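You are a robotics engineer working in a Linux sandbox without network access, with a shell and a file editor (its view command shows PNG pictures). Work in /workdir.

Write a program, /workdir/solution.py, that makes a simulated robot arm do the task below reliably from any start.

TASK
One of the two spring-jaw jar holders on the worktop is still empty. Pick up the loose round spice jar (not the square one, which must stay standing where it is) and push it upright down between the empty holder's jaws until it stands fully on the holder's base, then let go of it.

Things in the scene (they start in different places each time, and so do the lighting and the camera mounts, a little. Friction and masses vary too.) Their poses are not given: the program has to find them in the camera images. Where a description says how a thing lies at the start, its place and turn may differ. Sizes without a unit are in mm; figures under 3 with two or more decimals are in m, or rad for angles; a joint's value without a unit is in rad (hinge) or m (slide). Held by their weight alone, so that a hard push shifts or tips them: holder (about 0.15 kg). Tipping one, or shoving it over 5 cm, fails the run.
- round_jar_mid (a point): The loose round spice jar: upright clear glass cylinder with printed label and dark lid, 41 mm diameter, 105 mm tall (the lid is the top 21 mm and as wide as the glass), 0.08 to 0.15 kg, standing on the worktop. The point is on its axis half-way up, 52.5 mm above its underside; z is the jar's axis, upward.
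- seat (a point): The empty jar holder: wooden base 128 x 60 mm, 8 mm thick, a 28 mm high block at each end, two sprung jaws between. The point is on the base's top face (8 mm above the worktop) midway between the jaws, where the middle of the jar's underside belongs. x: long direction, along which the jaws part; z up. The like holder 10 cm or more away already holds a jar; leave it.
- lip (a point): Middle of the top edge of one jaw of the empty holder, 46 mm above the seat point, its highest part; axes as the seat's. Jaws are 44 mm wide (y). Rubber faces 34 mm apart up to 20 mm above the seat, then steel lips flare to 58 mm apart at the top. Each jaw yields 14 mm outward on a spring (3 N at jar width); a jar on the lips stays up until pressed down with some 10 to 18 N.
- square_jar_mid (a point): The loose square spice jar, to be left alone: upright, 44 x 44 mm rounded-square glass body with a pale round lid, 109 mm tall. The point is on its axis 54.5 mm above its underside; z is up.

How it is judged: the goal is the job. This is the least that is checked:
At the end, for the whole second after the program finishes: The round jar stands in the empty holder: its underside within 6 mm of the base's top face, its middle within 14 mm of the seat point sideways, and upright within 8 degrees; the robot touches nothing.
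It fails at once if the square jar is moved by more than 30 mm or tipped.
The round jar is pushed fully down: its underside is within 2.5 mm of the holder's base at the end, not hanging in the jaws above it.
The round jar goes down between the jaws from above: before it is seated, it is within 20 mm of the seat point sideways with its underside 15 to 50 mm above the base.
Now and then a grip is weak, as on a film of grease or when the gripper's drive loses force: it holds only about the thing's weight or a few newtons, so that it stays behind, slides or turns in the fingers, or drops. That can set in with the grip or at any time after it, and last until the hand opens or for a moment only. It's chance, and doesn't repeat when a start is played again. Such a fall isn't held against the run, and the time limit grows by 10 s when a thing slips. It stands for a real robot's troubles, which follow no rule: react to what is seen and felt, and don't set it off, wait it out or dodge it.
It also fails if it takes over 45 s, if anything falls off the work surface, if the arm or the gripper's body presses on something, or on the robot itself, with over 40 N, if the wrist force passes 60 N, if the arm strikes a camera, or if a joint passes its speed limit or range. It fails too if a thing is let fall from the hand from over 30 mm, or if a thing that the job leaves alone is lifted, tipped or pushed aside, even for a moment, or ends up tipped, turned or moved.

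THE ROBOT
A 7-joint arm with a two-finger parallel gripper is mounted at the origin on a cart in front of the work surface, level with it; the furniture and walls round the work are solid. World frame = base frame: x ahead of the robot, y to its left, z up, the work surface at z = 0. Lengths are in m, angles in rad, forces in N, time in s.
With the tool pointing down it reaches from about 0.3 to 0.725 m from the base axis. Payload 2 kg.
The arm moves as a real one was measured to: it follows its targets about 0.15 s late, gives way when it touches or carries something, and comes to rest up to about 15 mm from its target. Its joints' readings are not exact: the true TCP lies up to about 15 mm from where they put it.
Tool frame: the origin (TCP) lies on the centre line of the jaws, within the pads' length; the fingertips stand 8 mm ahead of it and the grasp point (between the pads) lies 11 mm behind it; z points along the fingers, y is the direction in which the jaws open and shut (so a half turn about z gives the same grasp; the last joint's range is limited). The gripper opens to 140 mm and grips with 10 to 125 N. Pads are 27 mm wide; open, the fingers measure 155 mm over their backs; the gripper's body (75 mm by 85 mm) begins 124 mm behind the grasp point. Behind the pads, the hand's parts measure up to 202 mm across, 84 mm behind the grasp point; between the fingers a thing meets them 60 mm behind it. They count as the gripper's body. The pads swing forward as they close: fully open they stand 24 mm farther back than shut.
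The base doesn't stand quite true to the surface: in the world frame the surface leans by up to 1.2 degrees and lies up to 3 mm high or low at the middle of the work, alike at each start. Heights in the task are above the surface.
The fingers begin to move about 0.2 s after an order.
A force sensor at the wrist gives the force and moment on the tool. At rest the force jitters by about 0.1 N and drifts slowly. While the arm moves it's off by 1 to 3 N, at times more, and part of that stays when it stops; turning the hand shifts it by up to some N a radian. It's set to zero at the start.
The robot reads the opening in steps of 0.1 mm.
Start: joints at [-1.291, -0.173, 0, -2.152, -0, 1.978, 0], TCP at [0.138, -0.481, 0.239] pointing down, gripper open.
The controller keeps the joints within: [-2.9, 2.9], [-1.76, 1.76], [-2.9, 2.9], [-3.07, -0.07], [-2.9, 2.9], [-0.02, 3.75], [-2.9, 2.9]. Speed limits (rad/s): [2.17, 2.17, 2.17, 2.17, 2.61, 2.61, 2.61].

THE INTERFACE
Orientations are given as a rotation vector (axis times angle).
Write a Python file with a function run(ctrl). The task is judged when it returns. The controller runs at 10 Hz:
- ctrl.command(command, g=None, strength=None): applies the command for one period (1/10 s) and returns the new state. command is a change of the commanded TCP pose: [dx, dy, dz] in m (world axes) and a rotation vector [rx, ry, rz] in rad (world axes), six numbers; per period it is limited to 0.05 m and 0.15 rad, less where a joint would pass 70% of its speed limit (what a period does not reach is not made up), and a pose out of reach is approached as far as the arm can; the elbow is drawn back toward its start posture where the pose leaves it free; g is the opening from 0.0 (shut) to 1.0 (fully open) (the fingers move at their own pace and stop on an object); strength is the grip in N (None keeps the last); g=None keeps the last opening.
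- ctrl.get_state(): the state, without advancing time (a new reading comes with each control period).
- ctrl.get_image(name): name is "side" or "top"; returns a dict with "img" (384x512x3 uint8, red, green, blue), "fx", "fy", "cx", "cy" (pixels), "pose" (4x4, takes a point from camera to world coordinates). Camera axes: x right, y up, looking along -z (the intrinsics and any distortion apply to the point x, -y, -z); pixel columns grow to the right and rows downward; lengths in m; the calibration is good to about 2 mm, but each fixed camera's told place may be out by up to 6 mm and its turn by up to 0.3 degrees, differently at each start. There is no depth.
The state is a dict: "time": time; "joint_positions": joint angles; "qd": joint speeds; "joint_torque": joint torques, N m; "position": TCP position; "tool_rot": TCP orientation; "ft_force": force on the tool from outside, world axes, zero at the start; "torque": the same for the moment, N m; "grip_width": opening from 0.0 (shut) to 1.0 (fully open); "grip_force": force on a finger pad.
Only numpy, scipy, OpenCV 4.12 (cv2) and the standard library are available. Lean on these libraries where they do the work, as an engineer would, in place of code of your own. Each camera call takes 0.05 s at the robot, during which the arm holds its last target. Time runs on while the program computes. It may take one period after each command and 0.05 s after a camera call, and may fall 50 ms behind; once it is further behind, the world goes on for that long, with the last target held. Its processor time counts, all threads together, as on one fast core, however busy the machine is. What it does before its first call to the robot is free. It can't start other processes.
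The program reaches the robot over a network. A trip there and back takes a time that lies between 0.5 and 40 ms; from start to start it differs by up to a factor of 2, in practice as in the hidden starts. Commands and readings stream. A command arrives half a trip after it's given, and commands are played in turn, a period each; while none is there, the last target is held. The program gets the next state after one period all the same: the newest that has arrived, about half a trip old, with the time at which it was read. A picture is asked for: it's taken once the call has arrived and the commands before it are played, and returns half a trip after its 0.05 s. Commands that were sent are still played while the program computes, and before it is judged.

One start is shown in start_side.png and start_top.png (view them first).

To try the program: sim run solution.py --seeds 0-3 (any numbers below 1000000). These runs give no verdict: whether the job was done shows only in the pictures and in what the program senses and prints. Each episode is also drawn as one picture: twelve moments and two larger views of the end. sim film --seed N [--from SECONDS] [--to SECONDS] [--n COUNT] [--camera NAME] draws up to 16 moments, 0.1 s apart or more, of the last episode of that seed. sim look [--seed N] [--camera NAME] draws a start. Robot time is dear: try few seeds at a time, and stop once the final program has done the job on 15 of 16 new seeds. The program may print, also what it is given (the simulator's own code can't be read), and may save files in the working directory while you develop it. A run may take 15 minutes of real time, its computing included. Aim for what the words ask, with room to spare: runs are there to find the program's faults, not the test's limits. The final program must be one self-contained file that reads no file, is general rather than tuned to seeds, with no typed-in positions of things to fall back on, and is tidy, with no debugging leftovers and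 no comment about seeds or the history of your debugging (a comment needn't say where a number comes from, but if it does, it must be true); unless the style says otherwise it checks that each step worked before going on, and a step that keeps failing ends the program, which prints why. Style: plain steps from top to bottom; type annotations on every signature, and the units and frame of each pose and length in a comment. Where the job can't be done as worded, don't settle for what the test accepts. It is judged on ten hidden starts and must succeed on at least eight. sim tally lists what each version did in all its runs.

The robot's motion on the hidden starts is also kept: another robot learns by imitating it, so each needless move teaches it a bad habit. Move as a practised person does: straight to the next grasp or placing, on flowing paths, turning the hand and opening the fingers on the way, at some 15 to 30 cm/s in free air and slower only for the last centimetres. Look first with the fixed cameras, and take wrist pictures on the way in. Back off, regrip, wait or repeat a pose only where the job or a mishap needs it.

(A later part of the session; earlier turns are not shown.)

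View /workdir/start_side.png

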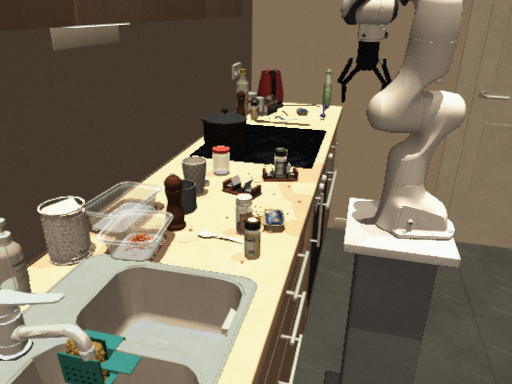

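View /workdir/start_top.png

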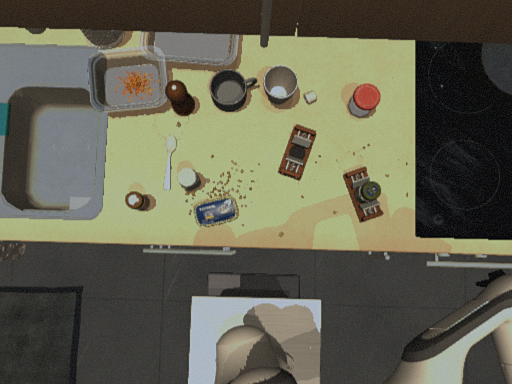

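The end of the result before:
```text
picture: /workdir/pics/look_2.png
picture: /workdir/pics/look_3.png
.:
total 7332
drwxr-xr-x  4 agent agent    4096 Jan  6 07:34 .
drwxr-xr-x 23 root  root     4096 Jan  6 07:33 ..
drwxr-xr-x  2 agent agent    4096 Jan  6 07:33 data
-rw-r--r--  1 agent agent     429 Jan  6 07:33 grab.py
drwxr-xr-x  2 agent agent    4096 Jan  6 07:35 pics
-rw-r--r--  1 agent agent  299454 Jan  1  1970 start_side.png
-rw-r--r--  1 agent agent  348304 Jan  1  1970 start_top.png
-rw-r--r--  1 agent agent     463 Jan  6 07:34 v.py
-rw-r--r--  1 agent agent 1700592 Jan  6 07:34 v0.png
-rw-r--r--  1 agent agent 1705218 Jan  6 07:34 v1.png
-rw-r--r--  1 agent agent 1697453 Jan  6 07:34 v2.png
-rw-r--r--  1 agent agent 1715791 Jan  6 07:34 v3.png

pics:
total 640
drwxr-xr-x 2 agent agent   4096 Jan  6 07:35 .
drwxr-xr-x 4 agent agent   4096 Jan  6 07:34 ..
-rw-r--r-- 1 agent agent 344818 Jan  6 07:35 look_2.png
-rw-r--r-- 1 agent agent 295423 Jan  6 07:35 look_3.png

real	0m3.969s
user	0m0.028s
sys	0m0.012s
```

```bash
cd /workdir; mkdir -p looks; for s in $(seq 4 27); do f=$(sim look --seed $s --camera top | awk '{print $2}'); cp $f looks/t$s.png; done; python3 -c "
import cv2,numpy as np
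im=[cv2.imread(f'looks/t{s}.png')[50:260,90:440] for s in range(4,28)]
cv2.imwrite('m.png',cv2.resize(np.vstack([np.hstack(im[i*4:i*4+4]) for i in range(6)]),None,fx=1.3,fy=1.3))"
```

View /workdir/m.png

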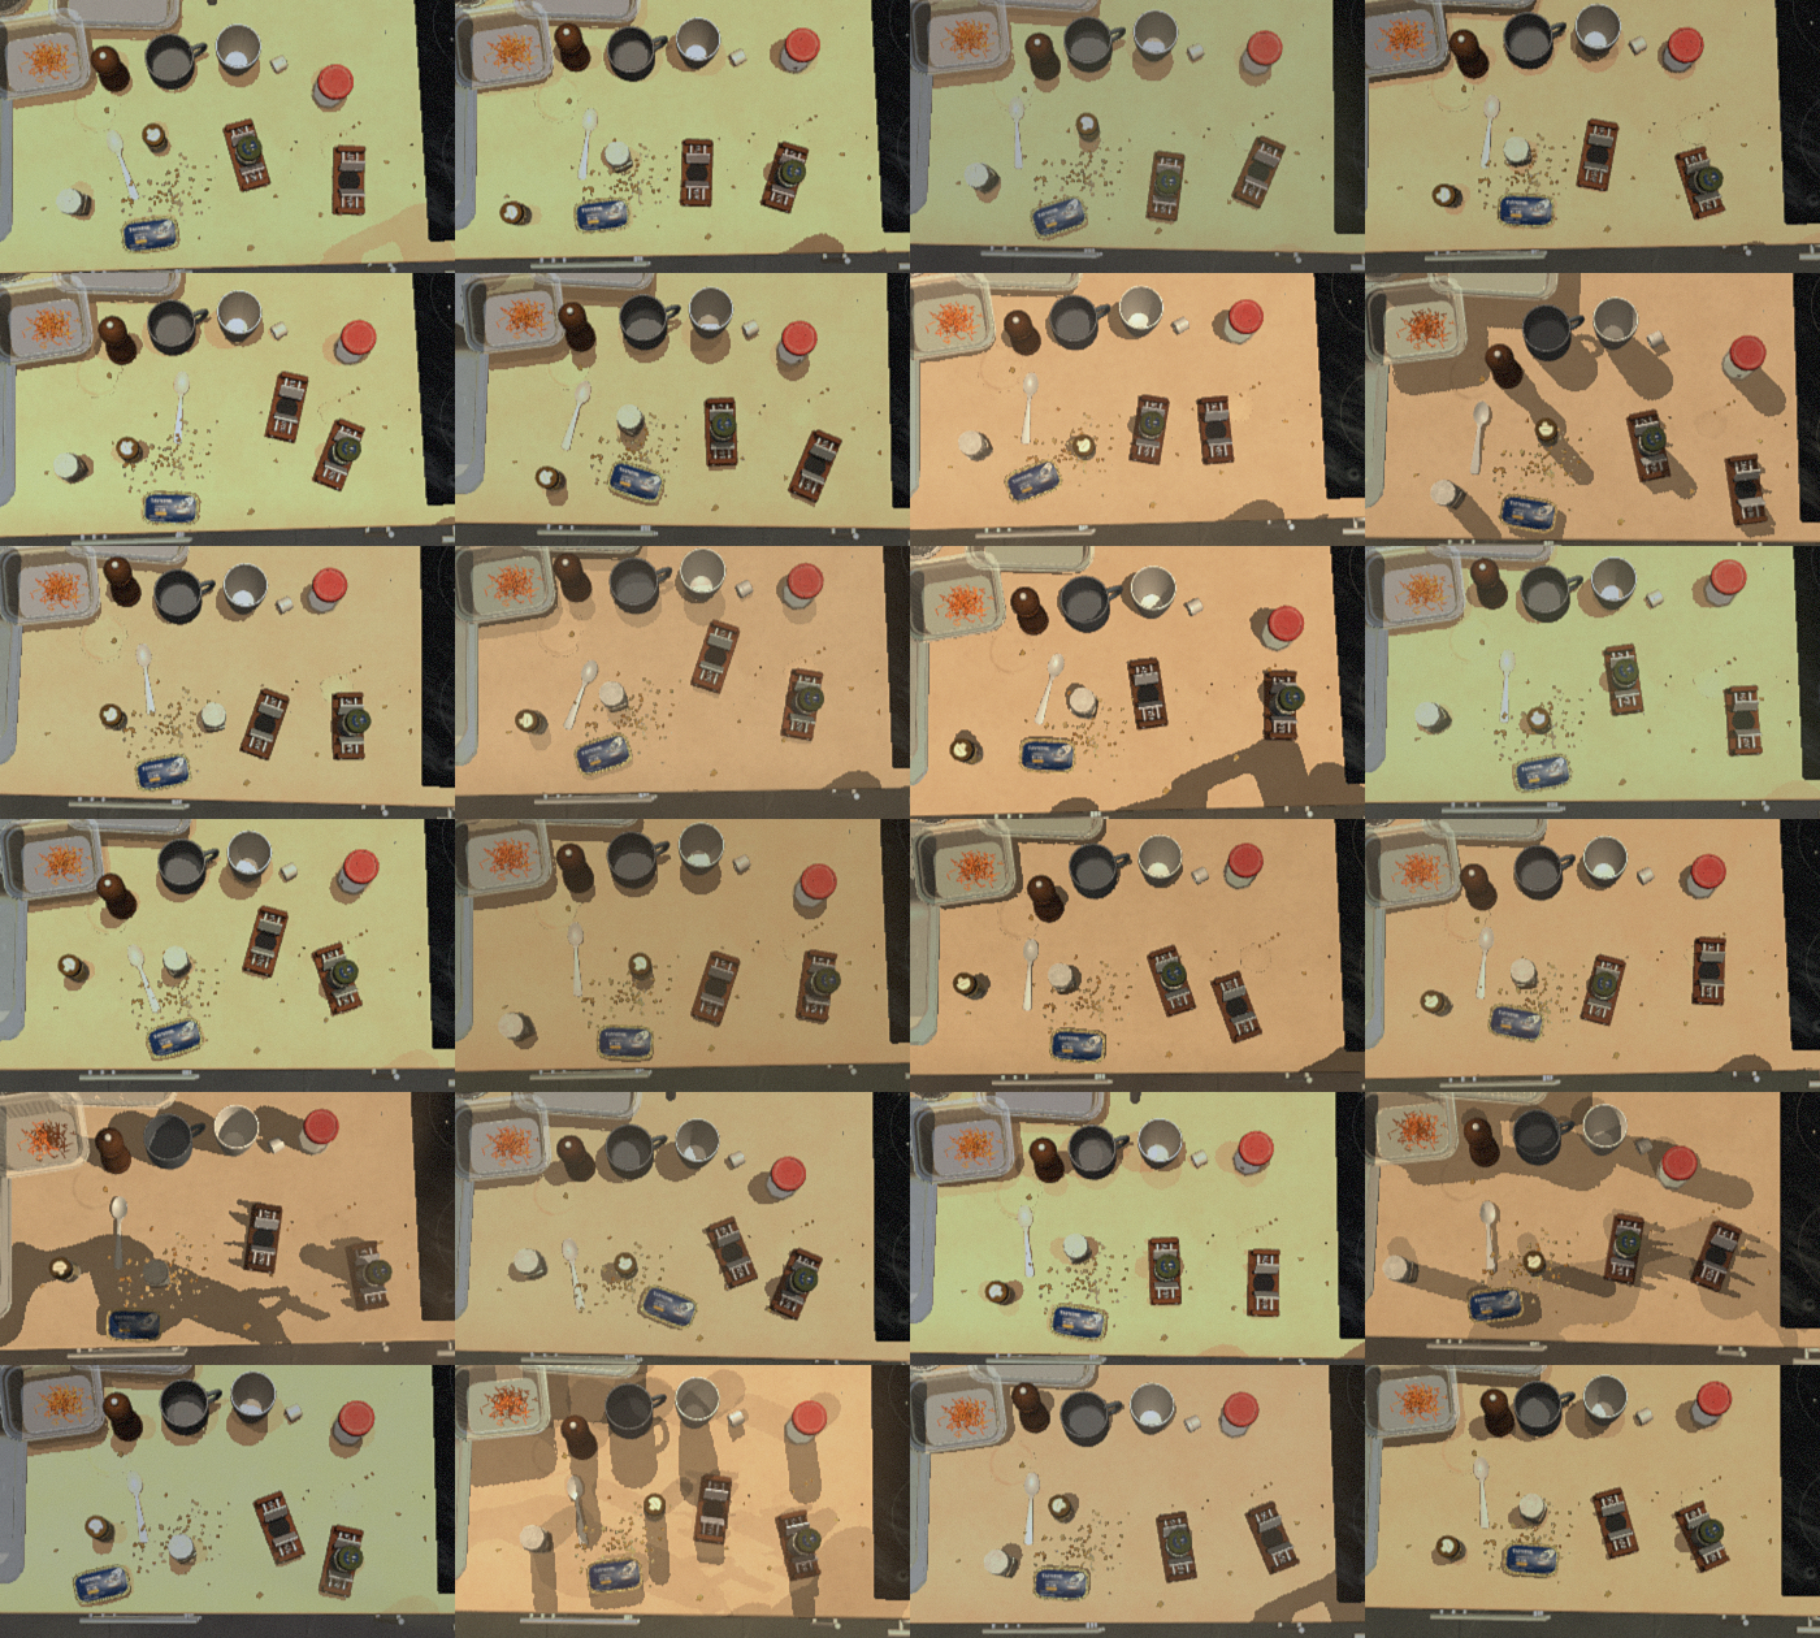

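```bash
cd /workdir; cat > explore.py <<'E'
import pickle, numpy as np, os
from scipy.spatial.transform import Rotation as R
def down(yaw): # tool y at world angle yaw
    y=np.array([np.cos(yaw),np.sin(yaw),0]);z=np.array([0,0,-1.]);return R.from_matrix(np.c_[np.cross(y,z),y,z])
def run(ctrl):
    s=ctrl.get_state(); P=np.array(s['position']);Q=R.from_rotvec(s['tool_rot']); log=[];shots=[]
    def snap():
        d={n:ctrl.get_image(n) for n in ("top","side")};d['s']=ctrl.get_state();shots.append(d)
    def go(p,yaw,T,g,wait=6):
        nonlocal P,Q
        p0=P.copy();Q0=Q;rv=(down(np.radians(yaw))*Q0.inv()).as_rotvec();n=int(T*10)
        for i in range(1,n+wait+1):
            u=min(i/n,1);u=u*u*(3-2*u)
            p1=p0+u*(np.array(p)-p0);Q1=R.from_rotvec(rv*u)*Q0
            s=ctrl.command(np.r_[p1-P,(Q1*Q.inv()).as_rotvec()],g=g);P,Q=p1,Q1
            log.append((P.copy(),Q.as_rotvec(),s))
        snap()
        print(np.round(P,4),np.round(s['position']-P,4),np.round(np.degrees((R.from_rotvec(s['tool_rot'])*Q.inv()).as_rotvec()),2),np.round(s['ft_force'],2),s['grip_width'],np.round(s['joint_positions'],2))
    snap()
    go([.42,-.25,.22],195,1.8,1.)
    go([.45,0,.20],180,1.3,.65)
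    go([.45,.2,.16],180,1.2,.65)
    go([.45,.2,.16],225,.8,.65)
    go([.45,.2,.16],270,.8,.65)
    go([.45,.2,.16],270,.1,1.)
    go([.45,-.05,.18],270,1.2,1.)
    go([.45,-.25,.18],270,1.2,.3)
    pickle.dump((log,shots),open('data/e0.pkl','wb'))
E
sim run explore.py --seeds 0; python3 -c "
import pickle,cv2,numpy as np
log,sh=pickle.load(open('data/e0.pkl','rb'))
for n in ('top','side'):
  im=[d[n]['img'] for d in sh]
  cv2.imwrite(f'm_{n}.png',cv2.resize(np.vstack([np.hstack(im[i*3:i*3+3]) for i in range(3)]),None,fx=1.3,fy=1.3)[...,::-1])"
```

View /workdir/m_top.png

View /workdir/m_side.png

```text
seed 0: ran (15.42 s)
  peaks (forces smoothed over 0.04 s; joint_speed as a share of its limit): {'wrist_N': 1.6, 'joint_speed': 0.52}
  printed:
    [ 0.42 -0.25  0.22] [-0.0057  0.0033  0.0005] [0.34 0.29 0.53] [-0.34  0.05 -0.11] 0.9995999999999998 [-0.86 -0.22  0.3  -2.23  0.07  2.02  0.7 ]
    [0.45 0.   0.2 ] [-0.0056  0.0002  0.0008] [0.39 1.25 0.5 ] [ 0.33 -0.15 -0.22] 0.6498857142857142 [-0.42 -0.32  0.39 -2.37  0.14  2.05  1.45]
    [0.45 0.2  0.16] [-0.0073 -0.0023  0.0009] [0.29 0.83 0.33] [ 0.25  0.21 -0.1 ] 0.6498857142857142 [-0.   -0.15  0.41 -2.32  0.08  2.17  1.92]
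    [0.45 0.2  0.16] [-0.0078 -0.0023  0.0009] [ 0.07  0.83 -1.25] [-0.33  0.3  -0.12] 0.6498857142857142 [ 0.19 -0.14  0.22 -2.32  0.04  2.17  1.19]
    [0.45 0.2  0.16] [-0.0078 -0.002   0.0012] [ 0.16  0.84 -1.24] [-0.98 -0.36 -0.04] 0.6498857142857142 [ 0.31 -0.14  0.1  -2.32  0.03  2.17  0.42]
    [0.45 0.2  0.16] [-0.0078 -0.002   0.0012] [ 0.19  0.85 -1.12] [-1.16 -0.61  0.12] 0.9995999999999998 [ 0.33 -0.14  0.09 -2.32  0.02  2.17  0.42]
    [ 0.45 -0.05  0.18] [ 0.0055  0.0018 -0.004 ] [ 0.33 -0.65 -0.91] [-0.61 -0.33 -0.06] 0.9995999999999998 [ 0.09 -0.26 -0.2  -2.41 -0.05  2.16 -0.05]
    [ 0.45 -0.25  0.18] [ 0.0009 -0.0037 -0.0007] [-1.34 -0.78 -0.53] [-1.22 -0.25  0.24] 0.30017142857142853 [-0.22 -0.1  -0.28 -2.23 -0.05  2.16 -0.46]
seed 0 drawn, picture: /workdir/pics/film_5_0.png
1 run
```

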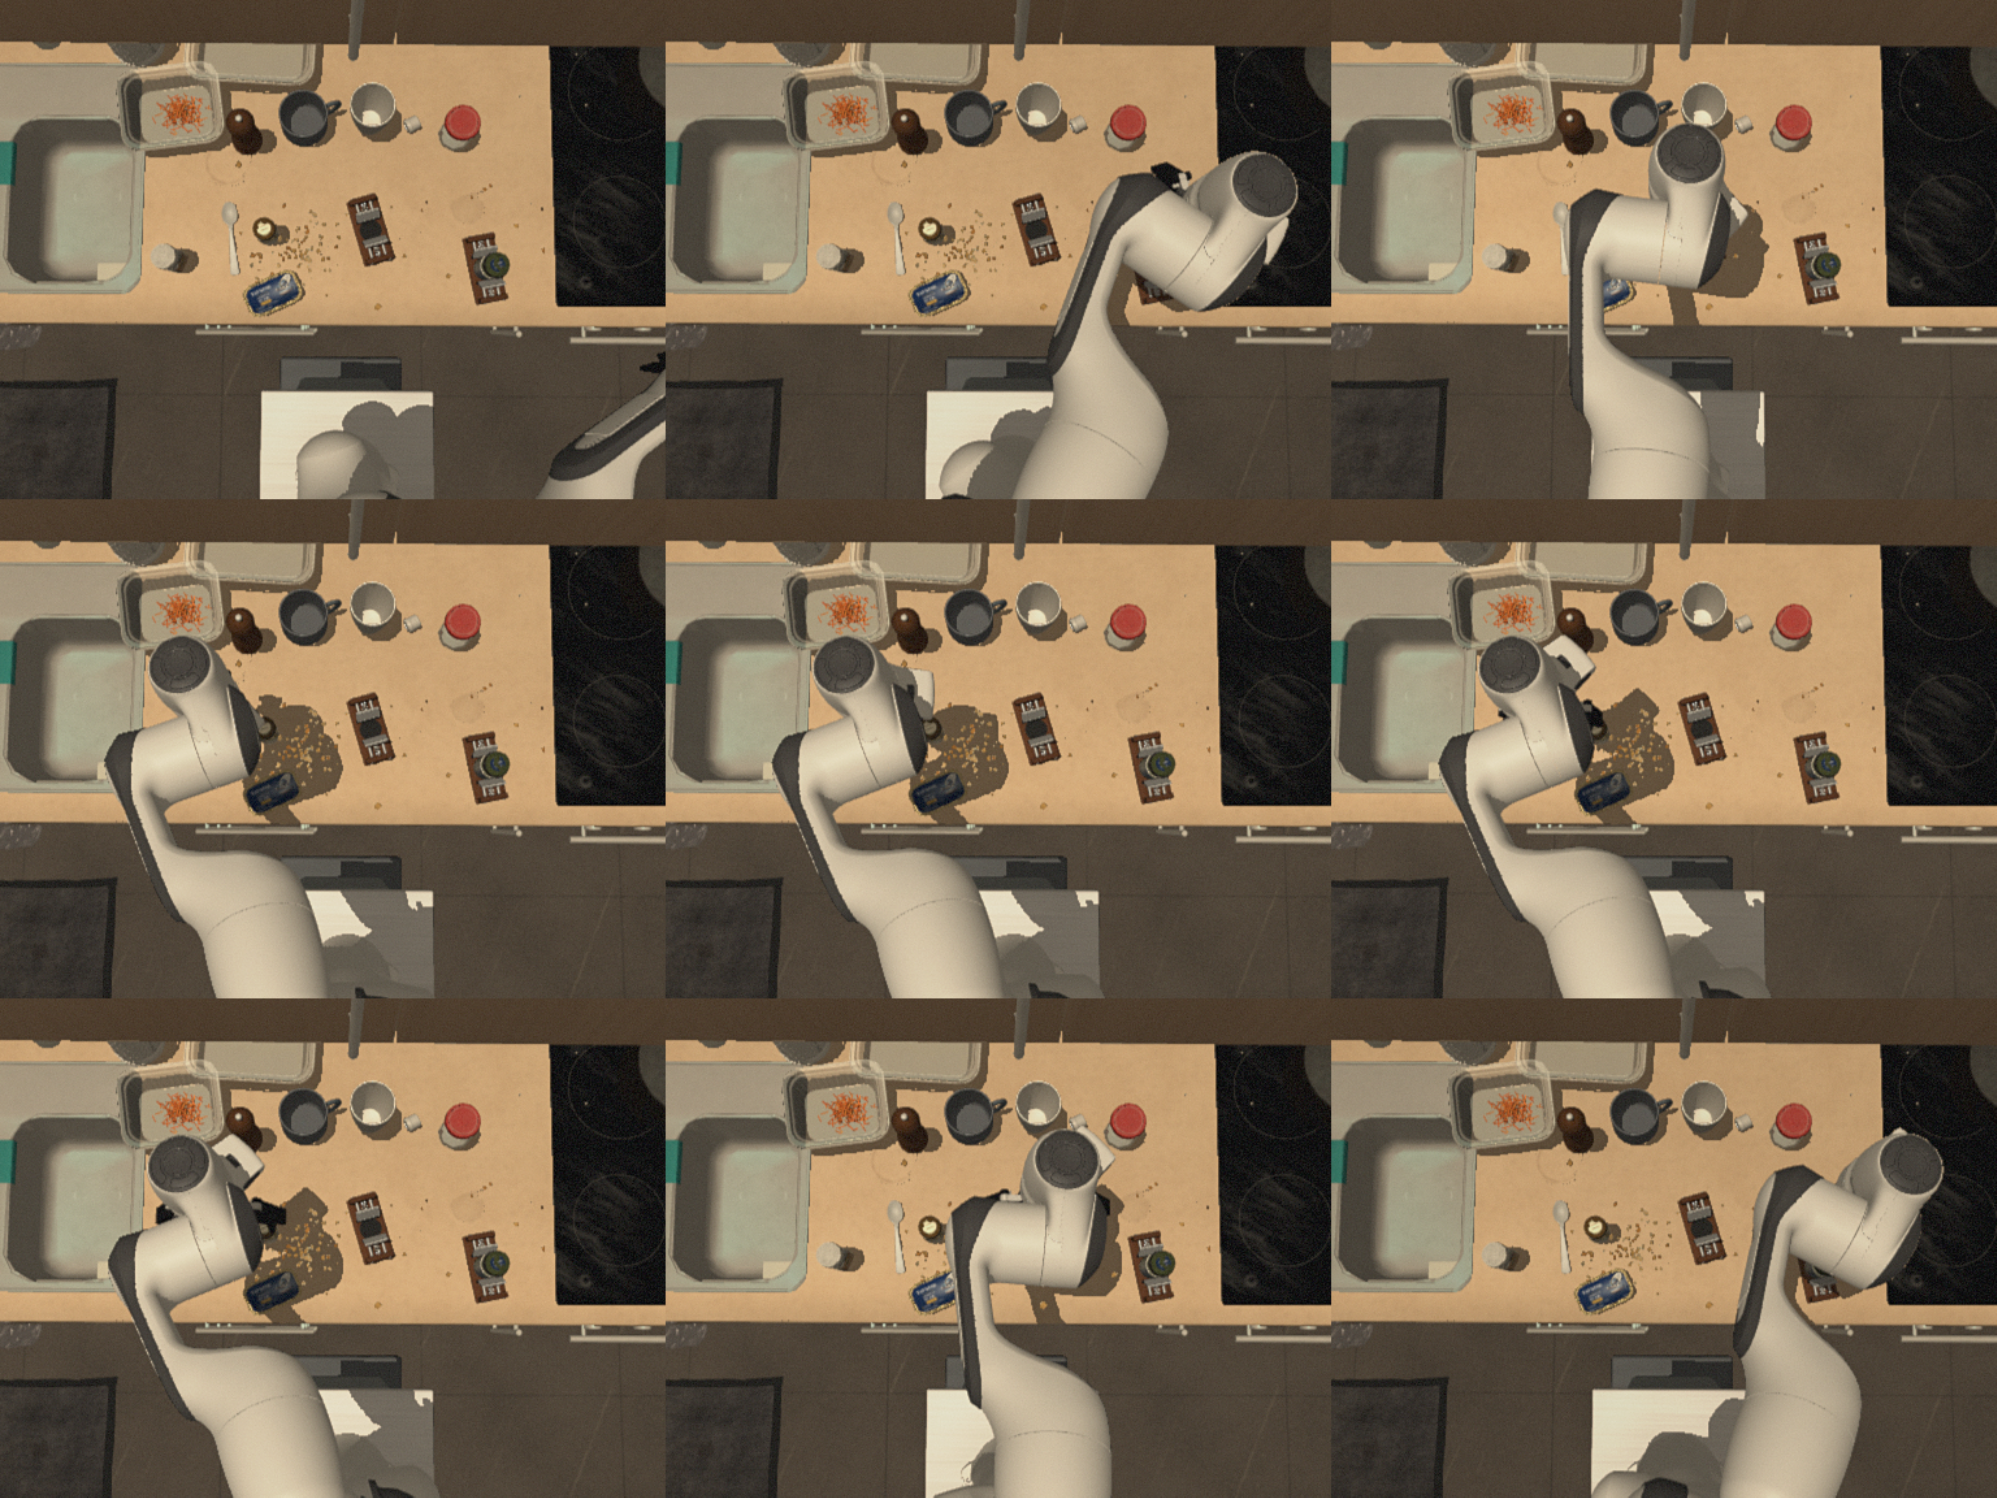

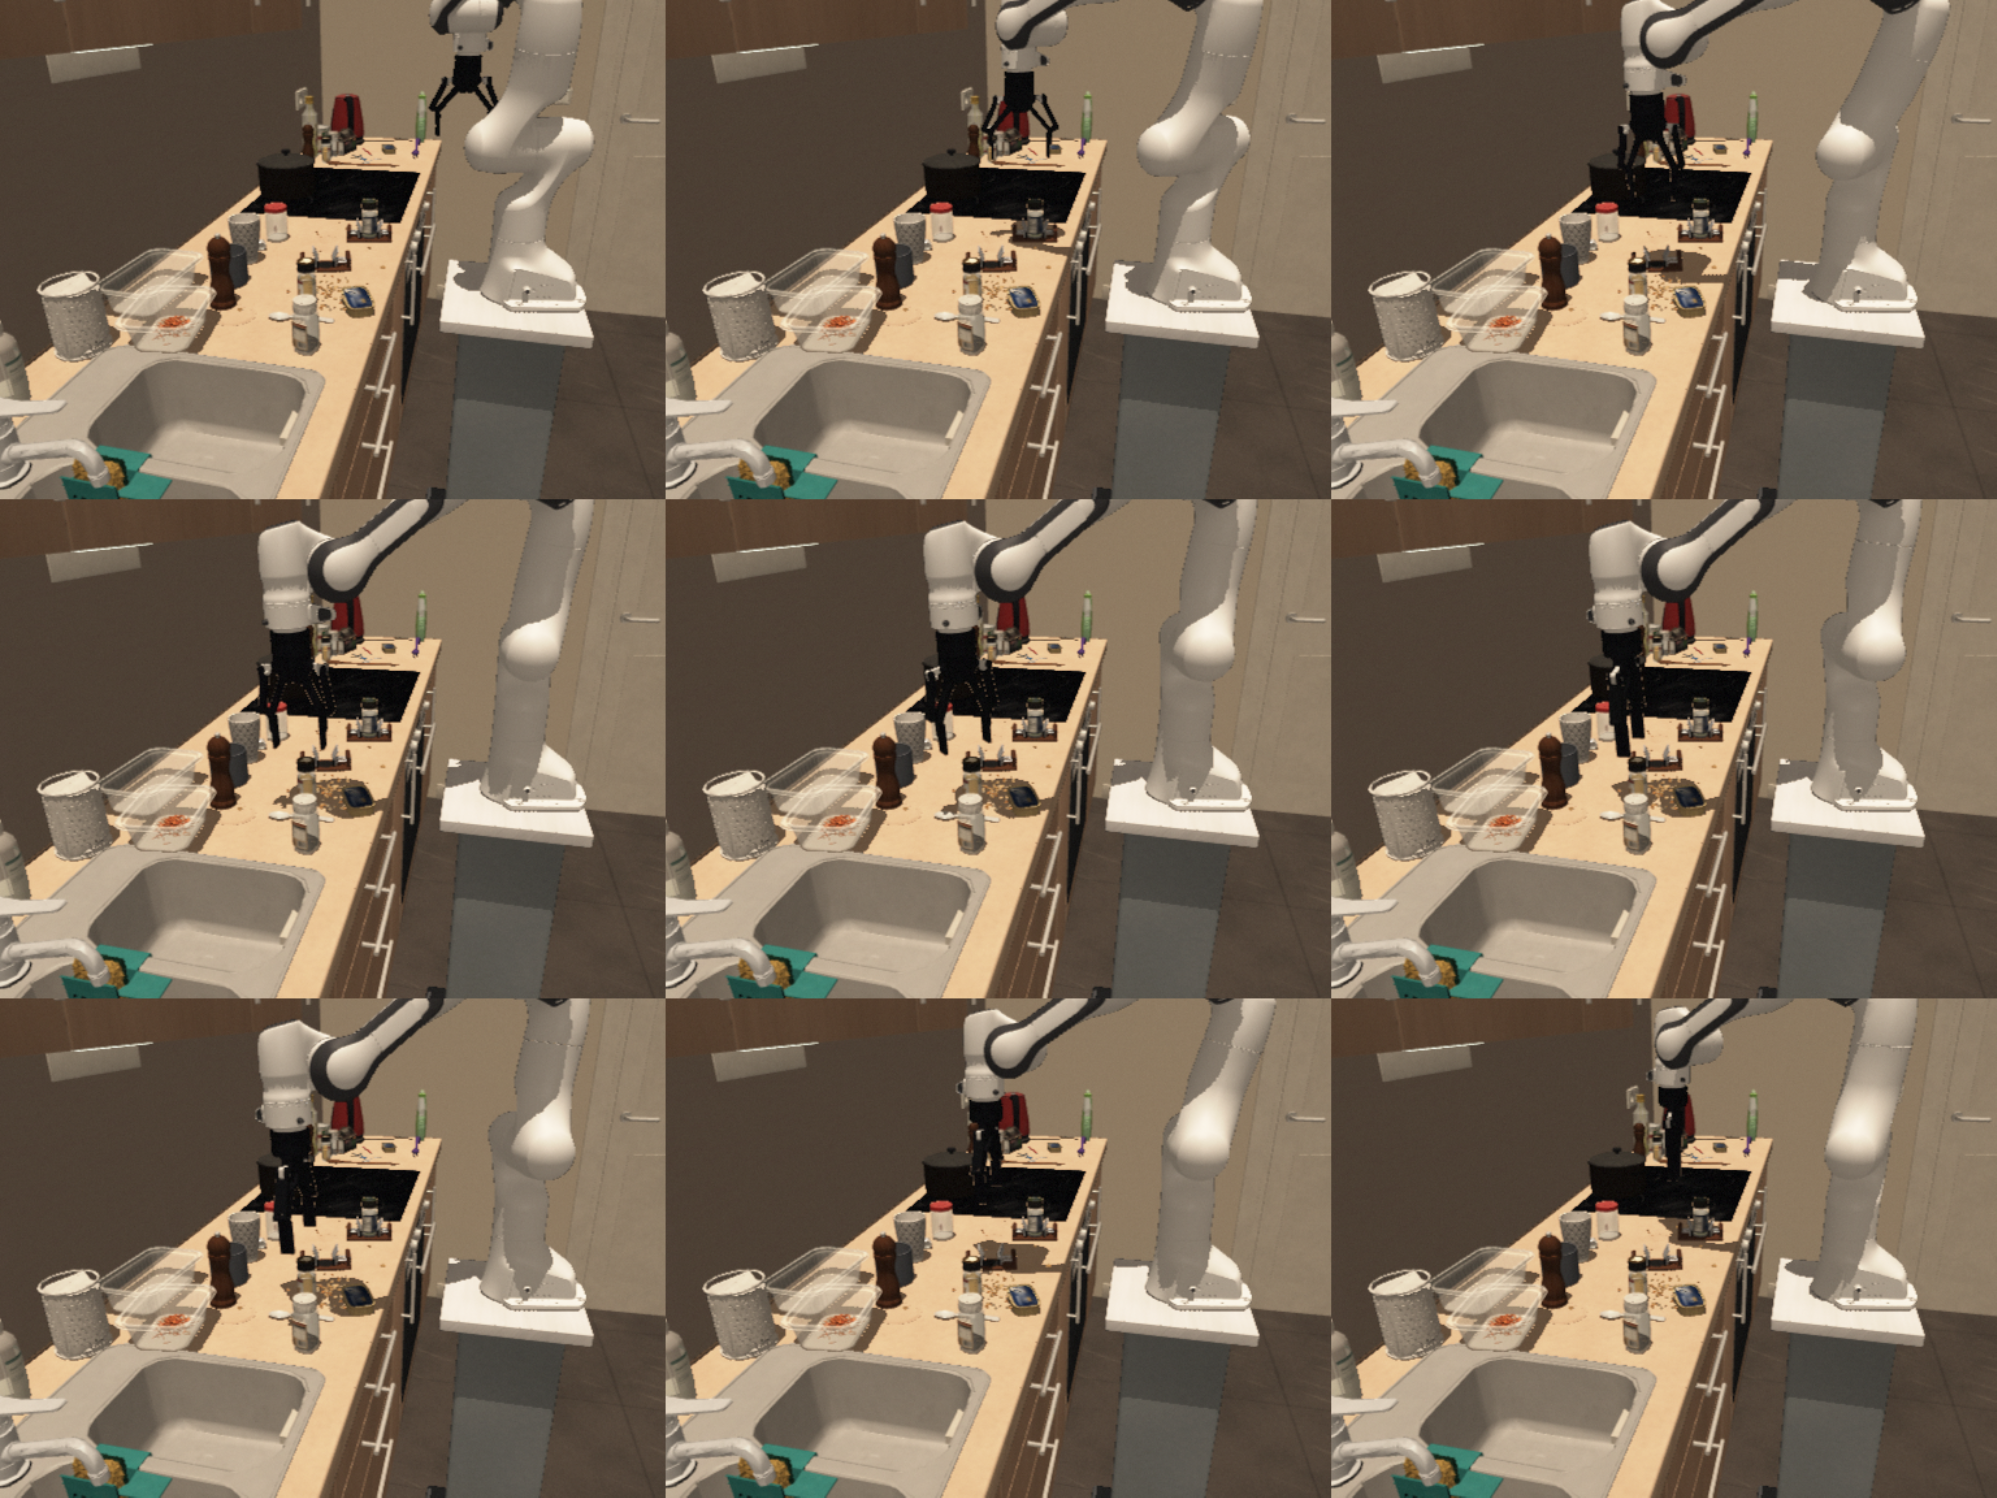

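```bash
cd /workdir; cat > common.py <<'E'
import pickle,cv2,numpy as np
from scipy.spatial.transform import Rotation as R
np.set_printoptions(precision=4,suppress=True,linewidth=170)
DH=[(0,.333,0),(0,0,-1),(0,.316,1),(.0825,0,1),(-.0825,.384,-1),(0,0,1),(.088,0,1)]
def fk(q):
    T=np.eye(4);o=[]
    for (a,d,al),t in zip(DH,q):
        ca,sa=np.cos(al*np.pi/2),np.sin(al*np.pi/2);c,s=np.cos(t),np.sin(t)
        T=T@np.array([[c,-s,0,a],[s*ca,c*ca,-sa,-d*sa],[s*sa,c*sa,ca,d*ca],[0,0,0,1]]);o.append(T)
    return o
def zoom(im,x,y,w,h,f): return cv2.resize(im[y:y+h,x:x+w],None,fx=f,fy=f,interpolation=cv2.INTER_NEAREST)
E
python3 -c "
from common import *
log,sh=pickle.load(open('data/e0.pkl','rb'))
for d in sh[::2]:
  s=d['s'];T=fk(s['joint_positions'])[-1];print(T[:3,:3].T@(s['position']-T[:3,3]),R.from_matrix(T[:3,:3].T@R.from_rotvec(s['tool_rot']).as_matrix()).as_rotvec())
for P,Q,s in log[:62]: print(round(s['time'],3),P,(s['position']-P)*1000,s['ft_force'],round(s['grip_width'],3))
g=lambda im:(255*(im/255.)**.6).astype(np.uint8)
a=np.hstack([g(zoom(sh[3]['side']['img'],185,90,90,150,6)),zoom(sh[3]['top']['img'],100,90,90,150,6),g(zoom(sh[0]['top']['img'],255,135,50,75,12))])
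b=np.hstack([g(zoom(sh[1]['side']['img'],230,40,90,100,6)),zoom(sh[1]['top']['img'],420,100,90,100,6),g(zoom(sh[0]['top']['img'],190,160,30,30,20))])
cv2.imwrite('m.png',np.vstack([a,b])[...,::-1])
"
```

View /workdir/m.png

```text
[ 0.     -0.      0.3429] [ 0.  0. -0.]
[-0.      0.      0.3429] [ 0. -0. -0.]
[-0.     -0.      0.3429] [ 0. -0. -0.]
[-0.     -0.      0.3429] [ 0. -0. -0.]
[ 0.     -0.      0.3429] [ 0.  0. -0.]
0.2 [ 0.1404 -0.4779  0.2386] [-2.5212 -2.0559  0.1668] [-0.296  -0.0818 -0.2926] 1.0
0.3 [ 0.1476 -0.472   0.2381] [-9.1333 -7.6471  0.5538] [-1.0308 -0.3554  0.368 ] 1.0
0.4 [ 0.1588 -0.4629  0.2374] [-16.5443 -14.7126   0.2546] [-1.9124 -0.3883  0.8516] 1.0
0.5 [ 0.1735 -0.4509  0.2364] [-21.683  -21.1819  -0.9382] [-1.1937 -0.7166  0.3587] 1.0
0.6 [ 0.1911 -0.4366  0.2352] [-24.793  -25.8419  -1.7649] [-1.6255 -0.9864 -0.2481] 1.0
0.7 [ 0.2111 -0.4203  0.2339] [-26.8384 -28.5988  -1.4692] [-1.6044 -0.6296 -0.0469] 1.0
0.8 [ 0.2327 -0.4027  0.2325] [-28.6744 -29.8102  -0.5127] [-1.1431 -0.0007 -0.6986] 1.0
0.9 [ 0.2556 -0.384   0.231 ] [-30.4618 -29.8381   0.3914] [-1.1321 -0.9926 -0.2697] 1.0
1.0 [ 0.279  -0.365   0.2294] [-31.8891 -28.9498   0.9127] [-0.0377  0.1958 -0.9592] 1.0
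1.1 [ 0.3024 -0.3459  0.2278] [-32.8082 -27.3858   1.1082] [-0.0352  0.0278 -0.4306] 1.0
1.2 [ 0.3252 -0.3273  0.2263] [-33.2068 -25.3487   1.1763] [ 1.0968  1.4235 -0.6584] 1.0
1.3 [ 0.3469 -0.3096  0.2249] [-32.7623 -23.3138   1.2701] [-1.4048 -0.0346 -0.4656] 1.0
1.4 [ 0.3668 -0.2934  0.2235] [-31.9549 -20.9678   1.9118] [ 0.3455  1.9148 -0.7361] 1.0
1.5 [ 0.3844 -0.279   0.2224] [-31.003  -17.9501   2.6791] [ 0.6024  1.5949 -0.0399] 1.0
1.6 [ 0.3991 -0.267   0.2214] [-29.5215 -14.4724   2.7115] [0.2139 1.8055 0.1566] 1.0
1.7 [ 0.4103 -0.2579  0.2206] [-26.3675 -10.6525   2.2287] [ 0.1872  0.7309 -0.2934] 1.0
1.8 [ 0.4175 -0.2521  0.2202] [-21.0103  -6.3941   1.7111] [-0.1709  1.1595 -0.3633] 1.0
1.9 [ 0.42 -0.25  0.22] [-14.1478  -1.4633   0.9783] [ 0.895  0.549 -0.079] 1.0
2.0 [ 0.42 -0.25  0.22] [-8.6401  2.2545  0.1382] [0.3961 0.337  0.0217] 1.0
2.1 [ 0.42 -0.25  0.22] [-6.5679  3.0671 -0.3884] [ 0.0559  0.2993 -0.1451] 1.0
2.2 [ 0.42 -0.25  0.22] [-6.5336  2.3696 -0.3853] [-0.5825  0.0288 -0.2799] 1.0
2.3 [ 0.42 -0.25  0.22] [-6.6456  2.016  -0.0487] [-0.6152  0.3574 -0.0705] 1.0
2.4 [ 0.42 -0.25  0.22] [-6.265   2.4983  0.2918] [-0.3141  0.3015 -0.4096] 1.0
2.5 [ 0.42 -0.25  0.22] [-5.7298  3.3173  0.4669] [-0.3431  0.0515 -0.1073] 1.0
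2.708 [ 0.4205 -0.2458  0.2197] [-5.67    0.0953  0.7106] [-0.2288 -0.1363 -0.2235] 1.0
2.808 [ 0.4219 -0.2341  0.2187] [ -6.2047 -10.1069   1.5784] [-0.4647 -0.8133 -0.2448] 1.0
2.908 [ 0.4241 -0.2162  0.2173] [ -5.2751 -21.8681   2.6044] [ 0.0813 -1.9002 -0.0463] 0.84
3.008 [ 0.4268 -0.1936  0.2155] [ -3.6879 -31.2299   1.6834] [-1.6015 -2.6562  0.3566] 0.665
3.108 [ 0.4299 -0.1675  0.2134] [ -2.6285 -37.5922  -0.2534] [ 1.2624  0.3537 -0.3902] 0.65
3.208 [ 0.4333 -0.1394  0.2112] [ -2.3416 -40.9088  -0.8858] [-0.3353 -1.6291 -0.3728] 0.65
3.308 [ 0.4367 -0.1106  0.2088] [ -2.6897 -40.9935  -0.0727] [ 1.5679 -1.5186 -0.4509] 0.65
3.408 [ 0.4401 -0.0825  0.2066] [ -4.0727 -39.2713   1.12  ] [-1.0387 -0.4616  0.586 ] 0.65
3.508 [ 0.4432 -0.0564  0.2045] [ -6.0771 -36.2497   1.8302] [ 0.9703  0.9251 -1.2418] 0.65
3.608 [ 0.4459 -0.0338  0.2027] [ -7.2221 -32.0932   1.8524] [-0.2314  1.3376 -2.1358] 0.65
3.708 [ 0.4481 -0.0159  0.2013] [ -7.3243 -26.4686   1.2703] [-0.0757 -0.3169 -0.0779] 0.65
3.808 [ 0.4495 -0.0042  0.2003] [ -6.8441 -19.1745   0.451 ] [ 0.6979  0.6838 -0.9424] 0.65
3.908 [0.45 0.   0.2 ] [ -6.1825 -10.1941  -0.035 ] [ 0.9143  1.4552 -0.85  ] 0.65
4.008 [0.45 0.   0.2 ] [-5.4904 -2.97   -0.2372] [ 0.1612  1.6155 -0.2162] 0.65
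4.108 [0.45 0.   0.2 ] [-5.1916 -1.0236 -0.2694] [ 0.3223  0.7162 -0.0717] 0.65
4.208 [0.45 0.   0.2 ] [-5.2576 -1.8334 -0.0268] [ 0.4021 -0.1314 -0.1441] 0.65
4.308 [0.45 0.   0.2 ] [-5.4041 -2.2366  0.3408] [ 0.4054 -0.2858 -0.7009] 0.65
4.408 [0.45 0.   0.2 ] [-5.5139 -1.2882  0.6419] [-0.0455  0.3157 -0.1527] 0.65
4.508 [0.45 0.   0.2 ] [-5.6109  0.2187  0.85  ] [ 0.3291 -0.1499 -0.2181] 0.65
4.708 [0.45   0.0039 0.1992] [-5.8424 -2.0069  1.9032] [-0.0431 -0.4353  0.0882] 0.65
4.808 [0.45   0.0148 0.197 ] [ -5.9958 -11.1018   3.8511] [-0.055  -1.5829 -0.1171] 0.65
4.908 [0.45   0.0312 0.1938] [ -6.3088 -20.6279   6.0469] [ 1.0163 -1.5954  0.206 ] 0.65
5.008 [0.45   0.0519 0.1896] [ -6.7417 -27.6886   7.8316] [ 1.0896 -1.7276  0.2421] 0.65
5.108 [0.45   0.0752 0.185 ] [ -7.1794 -32.0496   8.9366] [-1.13   -1.0388 -0.9504] 0.65
5.208 [0.45 0.1  0.18] [ -7.6359 -34.0687   9.4091] [ 0.5601 -1.7255 -0.7047] 0.65
5.308 [0.45   0.1248 0.175 ] [ -8.3859 -34.4096   9.0847] [ 0.8724 -1.2567 -1.2627] 0.65
5.408 [0.45   0.1481 0.1704] [ -9.7402 -33.2841   7.8667] [-0.8138  1.392  -1.6261] 0.65
5.508 [0.45   0.1688 0.1663] [-10.9467 -30.0702   6.8904] [-0.6663 -0.6838  0.4312] 0.65
5.608 [0.45   0.1852 0.163 ] [-11.2567 -25.2807   6.2789] [0.1659 1.1948 0.2571] 0.65
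5.708 [0.45   0.1961 0.1608] [-11.043  -18.5827   5.1056] [ 0.678  -0.3456  0.7794] 0.65
5.808 [0.45 0.2  0.16] [-10.5539  -9.7431   2.9338] [0.599  1.0089 0.1289] 0.65
5.908 [0.45 0.2  0.16] [-9.9114 -2.4732  0.6944] [ 0.3166  0.6589 -0.0942] 0.65
6.008 [0.45 0.2  0.16] [-8.9785 -0.7675 -0.3001] [ 0.1033  0.9794 -0.0068] 0.65
6.108 [0.45 0.2  0.16] [-7.762  -2.0876 -0.1759] [ 0.2709  0.1106 -0.0114] 0.65
6.208 [0.45 0.2  0.16] [-7.162  -3.0488  0.2905] [ 0.1119 -0.3338 -0.1747] 0.65
6.308 [0.45 0.2  0.16] [-7.1443 -2.8089  0.6981] [-0.137  -0.1053 -0.3426] 0.65
6.408 [0.45 0.2  0.16] [-7.3312 -2.2887  0.9305] [ 0.2548  0.2143 -0.1006] 0.65
6.608 [0.45 0.2  0.16] [-7.5097 -2.1273  0.8371] [ 0.2502  0.2477 -0.2811] 0.65
```

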